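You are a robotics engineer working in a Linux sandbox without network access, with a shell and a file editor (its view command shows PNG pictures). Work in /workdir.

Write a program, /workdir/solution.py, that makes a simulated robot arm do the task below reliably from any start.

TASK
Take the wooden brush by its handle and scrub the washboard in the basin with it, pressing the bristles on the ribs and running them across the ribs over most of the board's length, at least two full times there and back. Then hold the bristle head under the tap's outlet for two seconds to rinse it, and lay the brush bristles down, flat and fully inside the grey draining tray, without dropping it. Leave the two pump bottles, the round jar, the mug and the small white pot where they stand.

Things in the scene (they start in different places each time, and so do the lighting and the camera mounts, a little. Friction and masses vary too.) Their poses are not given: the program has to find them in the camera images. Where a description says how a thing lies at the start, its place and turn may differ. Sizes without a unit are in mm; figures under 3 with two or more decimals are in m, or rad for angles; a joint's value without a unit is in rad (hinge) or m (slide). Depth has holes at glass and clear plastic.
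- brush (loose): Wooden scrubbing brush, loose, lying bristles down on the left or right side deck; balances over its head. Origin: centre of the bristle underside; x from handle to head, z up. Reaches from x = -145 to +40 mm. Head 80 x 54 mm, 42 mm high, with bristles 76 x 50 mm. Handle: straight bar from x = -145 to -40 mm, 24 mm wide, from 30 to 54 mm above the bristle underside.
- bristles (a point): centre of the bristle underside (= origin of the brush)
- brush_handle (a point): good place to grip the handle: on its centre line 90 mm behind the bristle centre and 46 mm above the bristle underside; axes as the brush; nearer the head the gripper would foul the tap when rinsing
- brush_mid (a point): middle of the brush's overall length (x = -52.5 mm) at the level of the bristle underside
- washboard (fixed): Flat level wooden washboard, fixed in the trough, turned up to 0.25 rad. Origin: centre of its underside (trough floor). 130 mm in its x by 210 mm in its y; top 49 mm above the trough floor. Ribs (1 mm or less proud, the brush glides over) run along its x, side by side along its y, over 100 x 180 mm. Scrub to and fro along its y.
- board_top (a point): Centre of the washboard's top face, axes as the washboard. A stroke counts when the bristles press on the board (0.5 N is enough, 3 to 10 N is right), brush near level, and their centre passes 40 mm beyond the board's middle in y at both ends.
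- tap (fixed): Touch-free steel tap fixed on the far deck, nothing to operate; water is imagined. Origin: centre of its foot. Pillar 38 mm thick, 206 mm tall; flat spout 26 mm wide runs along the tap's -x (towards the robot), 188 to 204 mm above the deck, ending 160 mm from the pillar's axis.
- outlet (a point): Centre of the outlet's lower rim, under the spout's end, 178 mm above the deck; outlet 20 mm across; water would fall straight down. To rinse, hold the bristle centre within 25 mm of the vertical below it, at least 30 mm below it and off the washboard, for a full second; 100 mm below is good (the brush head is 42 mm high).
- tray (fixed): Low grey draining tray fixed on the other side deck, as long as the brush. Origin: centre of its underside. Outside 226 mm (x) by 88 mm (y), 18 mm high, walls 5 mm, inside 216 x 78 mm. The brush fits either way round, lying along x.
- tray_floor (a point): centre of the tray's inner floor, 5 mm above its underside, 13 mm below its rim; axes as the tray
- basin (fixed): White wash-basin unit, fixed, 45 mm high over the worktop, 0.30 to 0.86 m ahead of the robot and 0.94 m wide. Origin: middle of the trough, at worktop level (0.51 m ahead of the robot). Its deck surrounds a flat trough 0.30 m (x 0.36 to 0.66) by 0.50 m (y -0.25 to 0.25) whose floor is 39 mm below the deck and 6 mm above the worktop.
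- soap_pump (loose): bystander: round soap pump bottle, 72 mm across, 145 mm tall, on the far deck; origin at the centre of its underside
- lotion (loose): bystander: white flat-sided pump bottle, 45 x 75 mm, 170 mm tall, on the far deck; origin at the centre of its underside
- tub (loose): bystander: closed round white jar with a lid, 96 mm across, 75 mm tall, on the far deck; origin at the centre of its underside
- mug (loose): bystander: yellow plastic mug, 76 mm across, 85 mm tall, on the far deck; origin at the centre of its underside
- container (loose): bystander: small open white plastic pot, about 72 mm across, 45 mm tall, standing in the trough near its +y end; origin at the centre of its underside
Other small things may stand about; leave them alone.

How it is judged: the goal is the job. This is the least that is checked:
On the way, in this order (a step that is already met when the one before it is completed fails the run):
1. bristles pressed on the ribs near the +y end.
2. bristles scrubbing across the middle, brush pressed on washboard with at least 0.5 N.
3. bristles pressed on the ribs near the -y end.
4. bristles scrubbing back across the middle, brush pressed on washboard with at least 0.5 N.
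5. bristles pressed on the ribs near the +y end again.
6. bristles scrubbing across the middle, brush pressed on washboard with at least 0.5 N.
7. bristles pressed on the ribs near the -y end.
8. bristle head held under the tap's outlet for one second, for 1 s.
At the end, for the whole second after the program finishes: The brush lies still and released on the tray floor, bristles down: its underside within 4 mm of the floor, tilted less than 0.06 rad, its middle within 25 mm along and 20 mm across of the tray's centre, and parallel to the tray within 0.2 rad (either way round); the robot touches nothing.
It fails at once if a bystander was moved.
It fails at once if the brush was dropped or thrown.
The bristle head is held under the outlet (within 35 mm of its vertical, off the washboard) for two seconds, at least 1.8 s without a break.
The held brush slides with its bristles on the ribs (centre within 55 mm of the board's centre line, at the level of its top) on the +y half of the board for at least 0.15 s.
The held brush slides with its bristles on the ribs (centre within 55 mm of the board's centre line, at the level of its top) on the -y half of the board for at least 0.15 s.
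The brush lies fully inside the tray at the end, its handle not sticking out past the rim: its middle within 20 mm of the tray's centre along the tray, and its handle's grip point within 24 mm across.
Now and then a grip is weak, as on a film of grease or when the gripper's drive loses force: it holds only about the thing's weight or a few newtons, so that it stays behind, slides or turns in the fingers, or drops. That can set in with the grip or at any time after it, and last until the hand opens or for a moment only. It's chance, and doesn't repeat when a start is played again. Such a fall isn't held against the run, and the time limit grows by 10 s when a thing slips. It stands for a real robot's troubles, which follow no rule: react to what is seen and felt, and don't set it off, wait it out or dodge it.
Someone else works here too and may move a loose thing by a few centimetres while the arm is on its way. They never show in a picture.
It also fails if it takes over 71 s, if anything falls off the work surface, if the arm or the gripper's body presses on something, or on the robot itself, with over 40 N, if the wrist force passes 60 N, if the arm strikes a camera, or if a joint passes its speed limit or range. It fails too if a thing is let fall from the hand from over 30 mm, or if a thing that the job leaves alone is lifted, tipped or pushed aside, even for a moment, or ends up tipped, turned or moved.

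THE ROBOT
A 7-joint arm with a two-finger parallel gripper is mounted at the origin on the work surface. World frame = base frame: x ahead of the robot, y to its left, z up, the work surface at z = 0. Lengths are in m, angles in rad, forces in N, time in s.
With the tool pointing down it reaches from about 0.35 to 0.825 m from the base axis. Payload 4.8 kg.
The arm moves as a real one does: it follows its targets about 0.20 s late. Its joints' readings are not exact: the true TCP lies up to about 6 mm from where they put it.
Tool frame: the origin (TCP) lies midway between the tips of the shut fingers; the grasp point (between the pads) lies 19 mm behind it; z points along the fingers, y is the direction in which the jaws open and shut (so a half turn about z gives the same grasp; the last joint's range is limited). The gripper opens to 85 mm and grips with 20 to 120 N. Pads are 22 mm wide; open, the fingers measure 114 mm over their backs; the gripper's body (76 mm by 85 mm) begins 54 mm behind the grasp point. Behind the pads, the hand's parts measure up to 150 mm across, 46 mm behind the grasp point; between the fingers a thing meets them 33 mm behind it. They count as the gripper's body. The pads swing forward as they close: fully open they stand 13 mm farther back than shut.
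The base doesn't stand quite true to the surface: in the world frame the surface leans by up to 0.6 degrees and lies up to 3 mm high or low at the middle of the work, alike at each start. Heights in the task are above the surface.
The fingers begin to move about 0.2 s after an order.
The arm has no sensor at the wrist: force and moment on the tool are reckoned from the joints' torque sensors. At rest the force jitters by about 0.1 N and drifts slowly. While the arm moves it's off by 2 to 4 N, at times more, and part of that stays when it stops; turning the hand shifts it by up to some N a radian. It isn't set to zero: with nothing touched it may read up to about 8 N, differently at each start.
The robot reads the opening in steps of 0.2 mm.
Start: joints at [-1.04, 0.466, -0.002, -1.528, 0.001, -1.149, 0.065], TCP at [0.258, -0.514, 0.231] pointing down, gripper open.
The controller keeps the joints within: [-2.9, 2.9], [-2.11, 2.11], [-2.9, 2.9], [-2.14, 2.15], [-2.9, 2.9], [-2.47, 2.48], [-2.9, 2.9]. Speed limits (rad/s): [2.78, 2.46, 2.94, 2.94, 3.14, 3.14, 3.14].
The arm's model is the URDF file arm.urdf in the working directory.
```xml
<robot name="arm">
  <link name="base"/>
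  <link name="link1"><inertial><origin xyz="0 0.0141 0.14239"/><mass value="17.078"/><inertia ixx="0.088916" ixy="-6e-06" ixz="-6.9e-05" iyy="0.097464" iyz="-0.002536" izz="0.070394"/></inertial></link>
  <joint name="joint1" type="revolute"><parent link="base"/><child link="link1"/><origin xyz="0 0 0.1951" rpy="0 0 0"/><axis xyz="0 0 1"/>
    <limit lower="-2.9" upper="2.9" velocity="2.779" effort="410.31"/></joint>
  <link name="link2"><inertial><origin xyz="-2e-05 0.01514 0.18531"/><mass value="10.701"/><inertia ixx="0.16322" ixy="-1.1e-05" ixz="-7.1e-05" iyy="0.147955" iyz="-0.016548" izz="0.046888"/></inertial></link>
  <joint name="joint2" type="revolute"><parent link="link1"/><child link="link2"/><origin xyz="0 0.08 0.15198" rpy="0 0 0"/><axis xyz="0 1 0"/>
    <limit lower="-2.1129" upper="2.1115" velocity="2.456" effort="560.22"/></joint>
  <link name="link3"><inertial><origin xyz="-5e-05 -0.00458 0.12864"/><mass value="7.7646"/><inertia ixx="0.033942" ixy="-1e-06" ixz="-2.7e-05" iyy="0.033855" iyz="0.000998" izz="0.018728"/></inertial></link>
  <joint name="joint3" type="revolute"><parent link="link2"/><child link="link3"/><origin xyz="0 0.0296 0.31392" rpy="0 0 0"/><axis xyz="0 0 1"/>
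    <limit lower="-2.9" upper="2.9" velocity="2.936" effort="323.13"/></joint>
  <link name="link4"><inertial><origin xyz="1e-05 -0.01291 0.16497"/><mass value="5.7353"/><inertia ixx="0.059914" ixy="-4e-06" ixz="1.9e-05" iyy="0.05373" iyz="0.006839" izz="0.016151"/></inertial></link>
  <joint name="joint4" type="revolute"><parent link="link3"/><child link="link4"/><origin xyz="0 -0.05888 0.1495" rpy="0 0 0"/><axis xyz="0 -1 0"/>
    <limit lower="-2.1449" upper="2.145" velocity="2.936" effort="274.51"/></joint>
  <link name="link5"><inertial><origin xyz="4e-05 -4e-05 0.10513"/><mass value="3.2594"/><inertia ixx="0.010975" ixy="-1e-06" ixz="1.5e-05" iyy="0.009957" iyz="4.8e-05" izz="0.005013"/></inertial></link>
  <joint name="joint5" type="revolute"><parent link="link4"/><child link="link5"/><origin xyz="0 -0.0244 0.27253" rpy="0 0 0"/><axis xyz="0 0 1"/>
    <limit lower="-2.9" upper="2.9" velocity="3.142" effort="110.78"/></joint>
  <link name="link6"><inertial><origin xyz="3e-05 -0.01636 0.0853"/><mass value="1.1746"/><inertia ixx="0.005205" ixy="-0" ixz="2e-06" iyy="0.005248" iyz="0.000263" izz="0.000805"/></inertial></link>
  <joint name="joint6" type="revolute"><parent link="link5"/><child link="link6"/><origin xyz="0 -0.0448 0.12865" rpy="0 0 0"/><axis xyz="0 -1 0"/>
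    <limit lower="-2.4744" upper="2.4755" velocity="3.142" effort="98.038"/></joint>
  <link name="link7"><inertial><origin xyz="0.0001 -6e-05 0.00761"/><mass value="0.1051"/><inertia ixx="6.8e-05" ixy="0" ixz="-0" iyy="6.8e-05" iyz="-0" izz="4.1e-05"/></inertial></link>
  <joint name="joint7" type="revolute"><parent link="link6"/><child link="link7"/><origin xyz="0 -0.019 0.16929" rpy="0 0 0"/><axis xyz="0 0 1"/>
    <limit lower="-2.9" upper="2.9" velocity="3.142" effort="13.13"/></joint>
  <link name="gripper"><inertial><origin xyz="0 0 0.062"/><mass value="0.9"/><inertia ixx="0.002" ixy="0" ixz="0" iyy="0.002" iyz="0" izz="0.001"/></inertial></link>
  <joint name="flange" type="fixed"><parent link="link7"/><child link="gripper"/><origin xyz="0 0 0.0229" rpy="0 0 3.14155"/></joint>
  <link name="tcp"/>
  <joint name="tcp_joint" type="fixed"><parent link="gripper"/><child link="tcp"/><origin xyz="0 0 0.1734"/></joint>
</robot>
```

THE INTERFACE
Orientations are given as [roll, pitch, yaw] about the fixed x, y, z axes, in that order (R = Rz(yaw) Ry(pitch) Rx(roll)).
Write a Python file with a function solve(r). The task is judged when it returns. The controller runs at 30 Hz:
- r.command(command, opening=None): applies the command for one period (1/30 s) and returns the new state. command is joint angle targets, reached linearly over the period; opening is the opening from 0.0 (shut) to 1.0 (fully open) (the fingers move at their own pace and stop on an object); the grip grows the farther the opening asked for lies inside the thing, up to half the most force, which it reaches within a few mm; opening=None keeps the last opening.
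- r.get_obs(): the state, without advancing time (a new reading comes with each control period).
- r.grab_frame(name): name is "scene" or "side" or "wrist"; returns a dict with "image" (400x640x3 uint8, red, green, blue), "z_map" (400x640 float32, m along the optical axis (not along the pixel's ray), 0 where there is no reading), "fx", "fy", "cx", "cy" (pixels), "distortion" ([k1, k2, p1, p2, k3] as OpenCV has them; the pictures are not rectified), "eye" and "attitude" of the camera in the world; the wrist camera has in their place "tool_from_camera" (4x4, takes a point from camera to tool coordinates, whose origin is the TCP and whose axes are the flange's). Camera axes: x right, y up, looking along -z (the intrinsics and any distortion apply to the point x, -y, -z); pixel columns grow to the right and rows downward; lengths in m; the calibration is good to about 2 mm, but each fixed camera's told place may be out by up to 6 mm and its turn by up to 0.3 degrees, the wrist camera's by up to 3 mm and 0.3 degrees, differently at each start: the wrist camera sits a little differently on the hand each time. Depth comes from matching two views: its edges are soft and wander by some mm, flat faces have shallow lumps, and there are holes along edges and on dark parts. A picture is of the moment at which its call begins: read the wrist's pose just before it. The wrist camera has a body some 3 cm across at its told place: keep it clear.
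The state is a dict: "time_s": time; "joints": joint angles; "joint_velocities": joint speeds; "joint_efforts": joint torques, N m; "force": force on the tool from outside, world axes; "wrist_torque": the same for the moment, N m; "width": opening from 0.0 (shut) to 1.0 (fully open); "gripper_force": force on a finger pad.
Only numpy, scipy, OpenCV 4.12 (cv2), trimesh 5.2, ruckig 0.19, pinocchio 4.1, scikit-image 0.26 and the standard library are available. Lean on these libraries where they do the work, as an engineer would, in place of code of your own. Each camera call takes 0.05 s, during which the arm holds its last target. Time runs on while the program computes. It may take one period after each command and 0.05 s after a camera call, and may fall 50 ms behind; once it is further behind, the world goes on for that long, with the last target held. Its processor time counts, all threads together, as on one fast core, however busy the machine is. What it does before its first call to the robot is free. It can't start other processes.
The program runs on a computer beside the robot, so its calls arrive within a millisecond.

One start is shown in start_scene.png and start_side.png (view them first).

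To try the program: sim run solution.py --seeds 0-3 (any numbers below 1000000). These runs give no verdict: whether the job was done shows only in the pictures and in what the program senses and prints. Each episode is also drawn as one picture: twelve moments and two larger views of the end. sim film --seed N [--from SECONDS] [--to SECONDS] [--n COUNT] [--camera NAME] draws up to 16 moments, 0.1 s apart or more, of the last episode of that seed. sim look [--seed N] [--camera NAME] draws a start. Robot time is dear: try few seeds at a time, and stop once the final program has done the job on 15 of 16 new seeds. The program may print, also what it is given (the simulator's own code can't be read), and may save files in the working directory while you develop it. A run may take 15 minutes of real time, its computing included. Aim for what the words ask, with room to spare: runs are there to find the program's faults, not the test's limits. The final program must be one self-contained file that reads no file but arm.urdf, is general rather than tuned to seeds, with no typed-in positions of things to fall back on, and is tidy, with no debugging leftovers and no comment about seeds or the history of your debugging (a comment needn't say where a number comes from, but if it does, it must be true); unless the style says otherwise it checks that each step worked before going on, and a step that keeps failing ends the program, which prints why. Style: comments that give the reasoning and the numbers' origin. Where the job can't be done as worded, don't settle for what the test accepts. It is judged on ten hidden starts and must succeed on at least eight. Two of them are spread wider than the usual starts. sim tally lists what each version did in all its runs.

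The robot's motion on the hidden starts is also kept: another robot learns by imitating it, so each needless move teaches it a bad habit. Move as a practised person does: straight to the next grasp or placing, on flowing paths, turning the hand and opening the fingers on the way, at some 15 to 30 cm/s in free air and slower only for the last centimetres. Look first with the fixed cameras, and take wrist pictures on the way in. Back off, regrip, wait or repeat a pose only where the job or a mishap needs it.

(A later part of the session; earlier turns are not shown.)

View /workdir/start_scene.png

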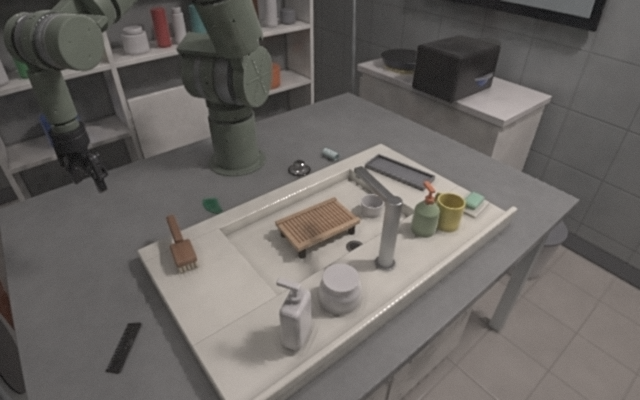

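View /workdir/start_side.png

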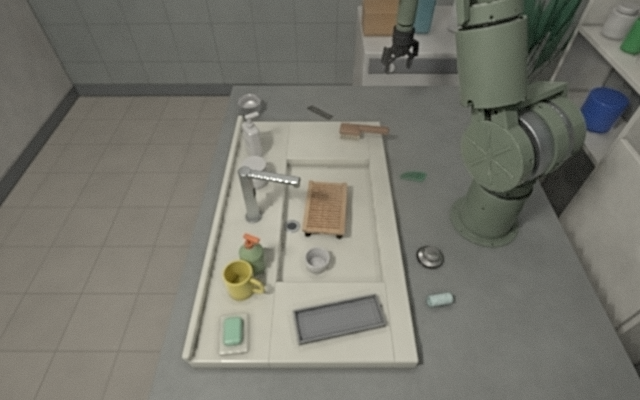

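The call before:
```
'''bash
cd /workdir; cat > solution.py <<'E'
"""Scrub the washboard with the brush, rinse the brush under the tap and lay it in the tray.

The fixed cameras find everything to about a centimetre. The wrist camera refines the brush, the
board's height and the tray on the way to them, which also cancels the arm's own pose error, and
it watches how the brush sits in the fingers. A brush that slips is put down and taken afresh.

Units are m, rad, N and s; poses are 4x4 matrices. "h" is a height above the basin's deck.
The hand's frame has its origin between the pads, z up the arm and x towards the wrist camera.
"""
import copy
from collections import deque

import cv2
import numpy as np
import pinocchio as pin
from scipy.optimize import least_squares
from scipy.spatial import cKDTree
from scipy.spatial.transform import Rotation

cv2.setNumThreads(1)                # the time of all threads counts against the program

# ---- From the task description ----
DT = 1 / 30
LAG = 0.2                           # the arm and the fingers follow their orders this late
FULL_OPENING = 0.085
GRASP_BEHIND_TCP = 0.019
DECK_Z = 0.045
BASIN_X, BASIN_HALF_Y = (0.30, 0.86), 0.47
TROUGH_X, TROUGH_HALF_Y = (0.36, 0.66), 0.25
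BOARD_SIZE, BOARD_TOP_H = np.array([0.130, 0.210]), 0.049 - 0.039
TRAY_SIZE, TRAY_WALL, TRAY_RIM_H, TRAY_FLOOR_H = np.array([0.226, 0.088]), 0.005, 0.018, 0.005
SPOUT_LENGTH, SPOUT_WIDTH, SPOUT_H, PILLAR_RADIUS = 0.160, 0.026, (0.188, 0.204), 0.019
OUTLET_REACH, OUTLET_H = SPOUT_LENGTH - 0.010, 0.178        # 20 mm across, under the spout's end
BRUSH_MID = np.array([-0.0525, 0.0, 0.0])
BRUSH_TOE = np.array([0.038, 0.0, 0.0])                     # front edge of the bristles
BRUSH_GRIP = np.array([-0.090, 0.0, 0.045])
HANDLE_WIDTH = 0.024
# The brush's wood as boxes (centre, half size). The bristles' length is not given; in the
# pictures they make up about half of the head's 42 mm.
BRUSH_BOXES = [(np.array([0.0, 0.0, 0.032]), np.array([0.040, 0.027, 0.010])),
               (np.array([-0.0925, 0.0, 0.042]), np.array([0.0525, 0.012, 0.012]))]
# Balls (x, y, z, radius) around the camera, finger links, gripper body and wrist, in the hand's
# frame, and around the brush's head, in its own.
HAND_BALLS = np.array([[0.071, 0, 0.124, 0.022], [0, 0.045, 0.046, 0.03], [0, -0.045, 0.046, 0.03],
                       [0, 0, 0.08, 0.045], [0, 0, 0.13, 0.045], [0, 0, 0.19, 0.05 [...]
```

View /workdir/pics/e.png

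```text
00 0.24 [1. 2. 3. 9.] lean -0.12 q3 -0.63 q4 -2.05 clear [0.037 0.036] T 10.0 brush [ 0.513 -0.429  0.037] -0.04 [0.594 0.292] [ 0.47  -0.084]
01 0.23 [ 1.  2.  2. 10.] lean -0.12 q3 -0.68 q4 -2.06 clear [0.037 0.043] T 9.3 brush [ 0.479 -0.375  0.044] -0.25 [0.57 0.39] [ 0.468 -0.046]
02 0.22 [1. 2. 2. 1.] lean -0.12 q3 -0.08 q4 -2.07 clear [0.038 0.048] T 9.4 brush [ 0.513 -0.395  0.042] -0.18 [0.528 0.37 ] [ 0.54 -0.1 ]
03 0.22 [10.  2.  2.  1.] lean -0.12 q3 -0.00 q4 -2.09 clear [0.037 0.068] T 11.6 brush [0.57  0.374 0.047] 0.01 [ 0.502 -0.318] [ 0.562 -0.034]
04 0.23 [11. 13.  2.  1.] lean -0.12 q3 -0.20 q4 -2.07 clear [0.037 0.035] T 11.6 brush [0.605 0.342 0.044] -0.01 [ 0.598 -0.328] [ 0.522 -0.014]
05 0.24 [10.  3.  3.  1.] lean -0.12 q3 -0.74 q4 -2.08 clear [0.037 0.049] T 11.5 brush [0.409 0.325 0.045] 0.24 [ 0.578 -0.314] [ 0.474 -0.014]
06 0.24 [ 1. 14.  2.  1.] lean -0.12 q3 -0.41 q4 -2.06 clear [0.037 0.09 ] T 9.3 brush [ 0.43  -0.327  0.046] -0.25 [0.456 0.332] [ 0.5   -0.008]
07 0.23 [11.  3.  2.  1.] lean -0.12 q3 -0.32 q4 -2.12 clear [0.037 0.046] T 12.4 brush [0.491 0.408 0.049] 0.02 [ 0.444 -0.302] [ 0.498 -0.1  ]
08 0.25 [11.  3.  2.  1.] lean -0.12 q3 -0.04 q4 -2.08 clear [0.037 0.071] T 11.7 brush [0.584 0.297 0.043] -0.06 [ 0.512 -0.364] [ 0.534 -0.078]
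09 0.24 [1. 2. 2. 1.] lean -0.12 q3 -0.16 q4 -2.07 clear [0.037 0.049] T 9.6 brush [ 0.468 -0.294  0.041] 0.32 [0.556 0.318] [ 0.532 -0.072]
10 0.24 [11.  2.  2.  1.] lean -0.12 q3 -0.14 q4 -2.09 clear [0.037 0.061] T 11.9 brush [0.576 0.384 0.047] -0.30 [ 0.574 -0.366] [ 0.532 -0.024]
11 0.23 [10.  2.  2. 11.] lean -0.12 q3 -0.20 q4 -2.11 clear [0.024 0.001] T 12.0 brush [0.499 0.404 0.051] 0.13 [ 0.586 -0.32 ] [ 0.522 -0.008]
```

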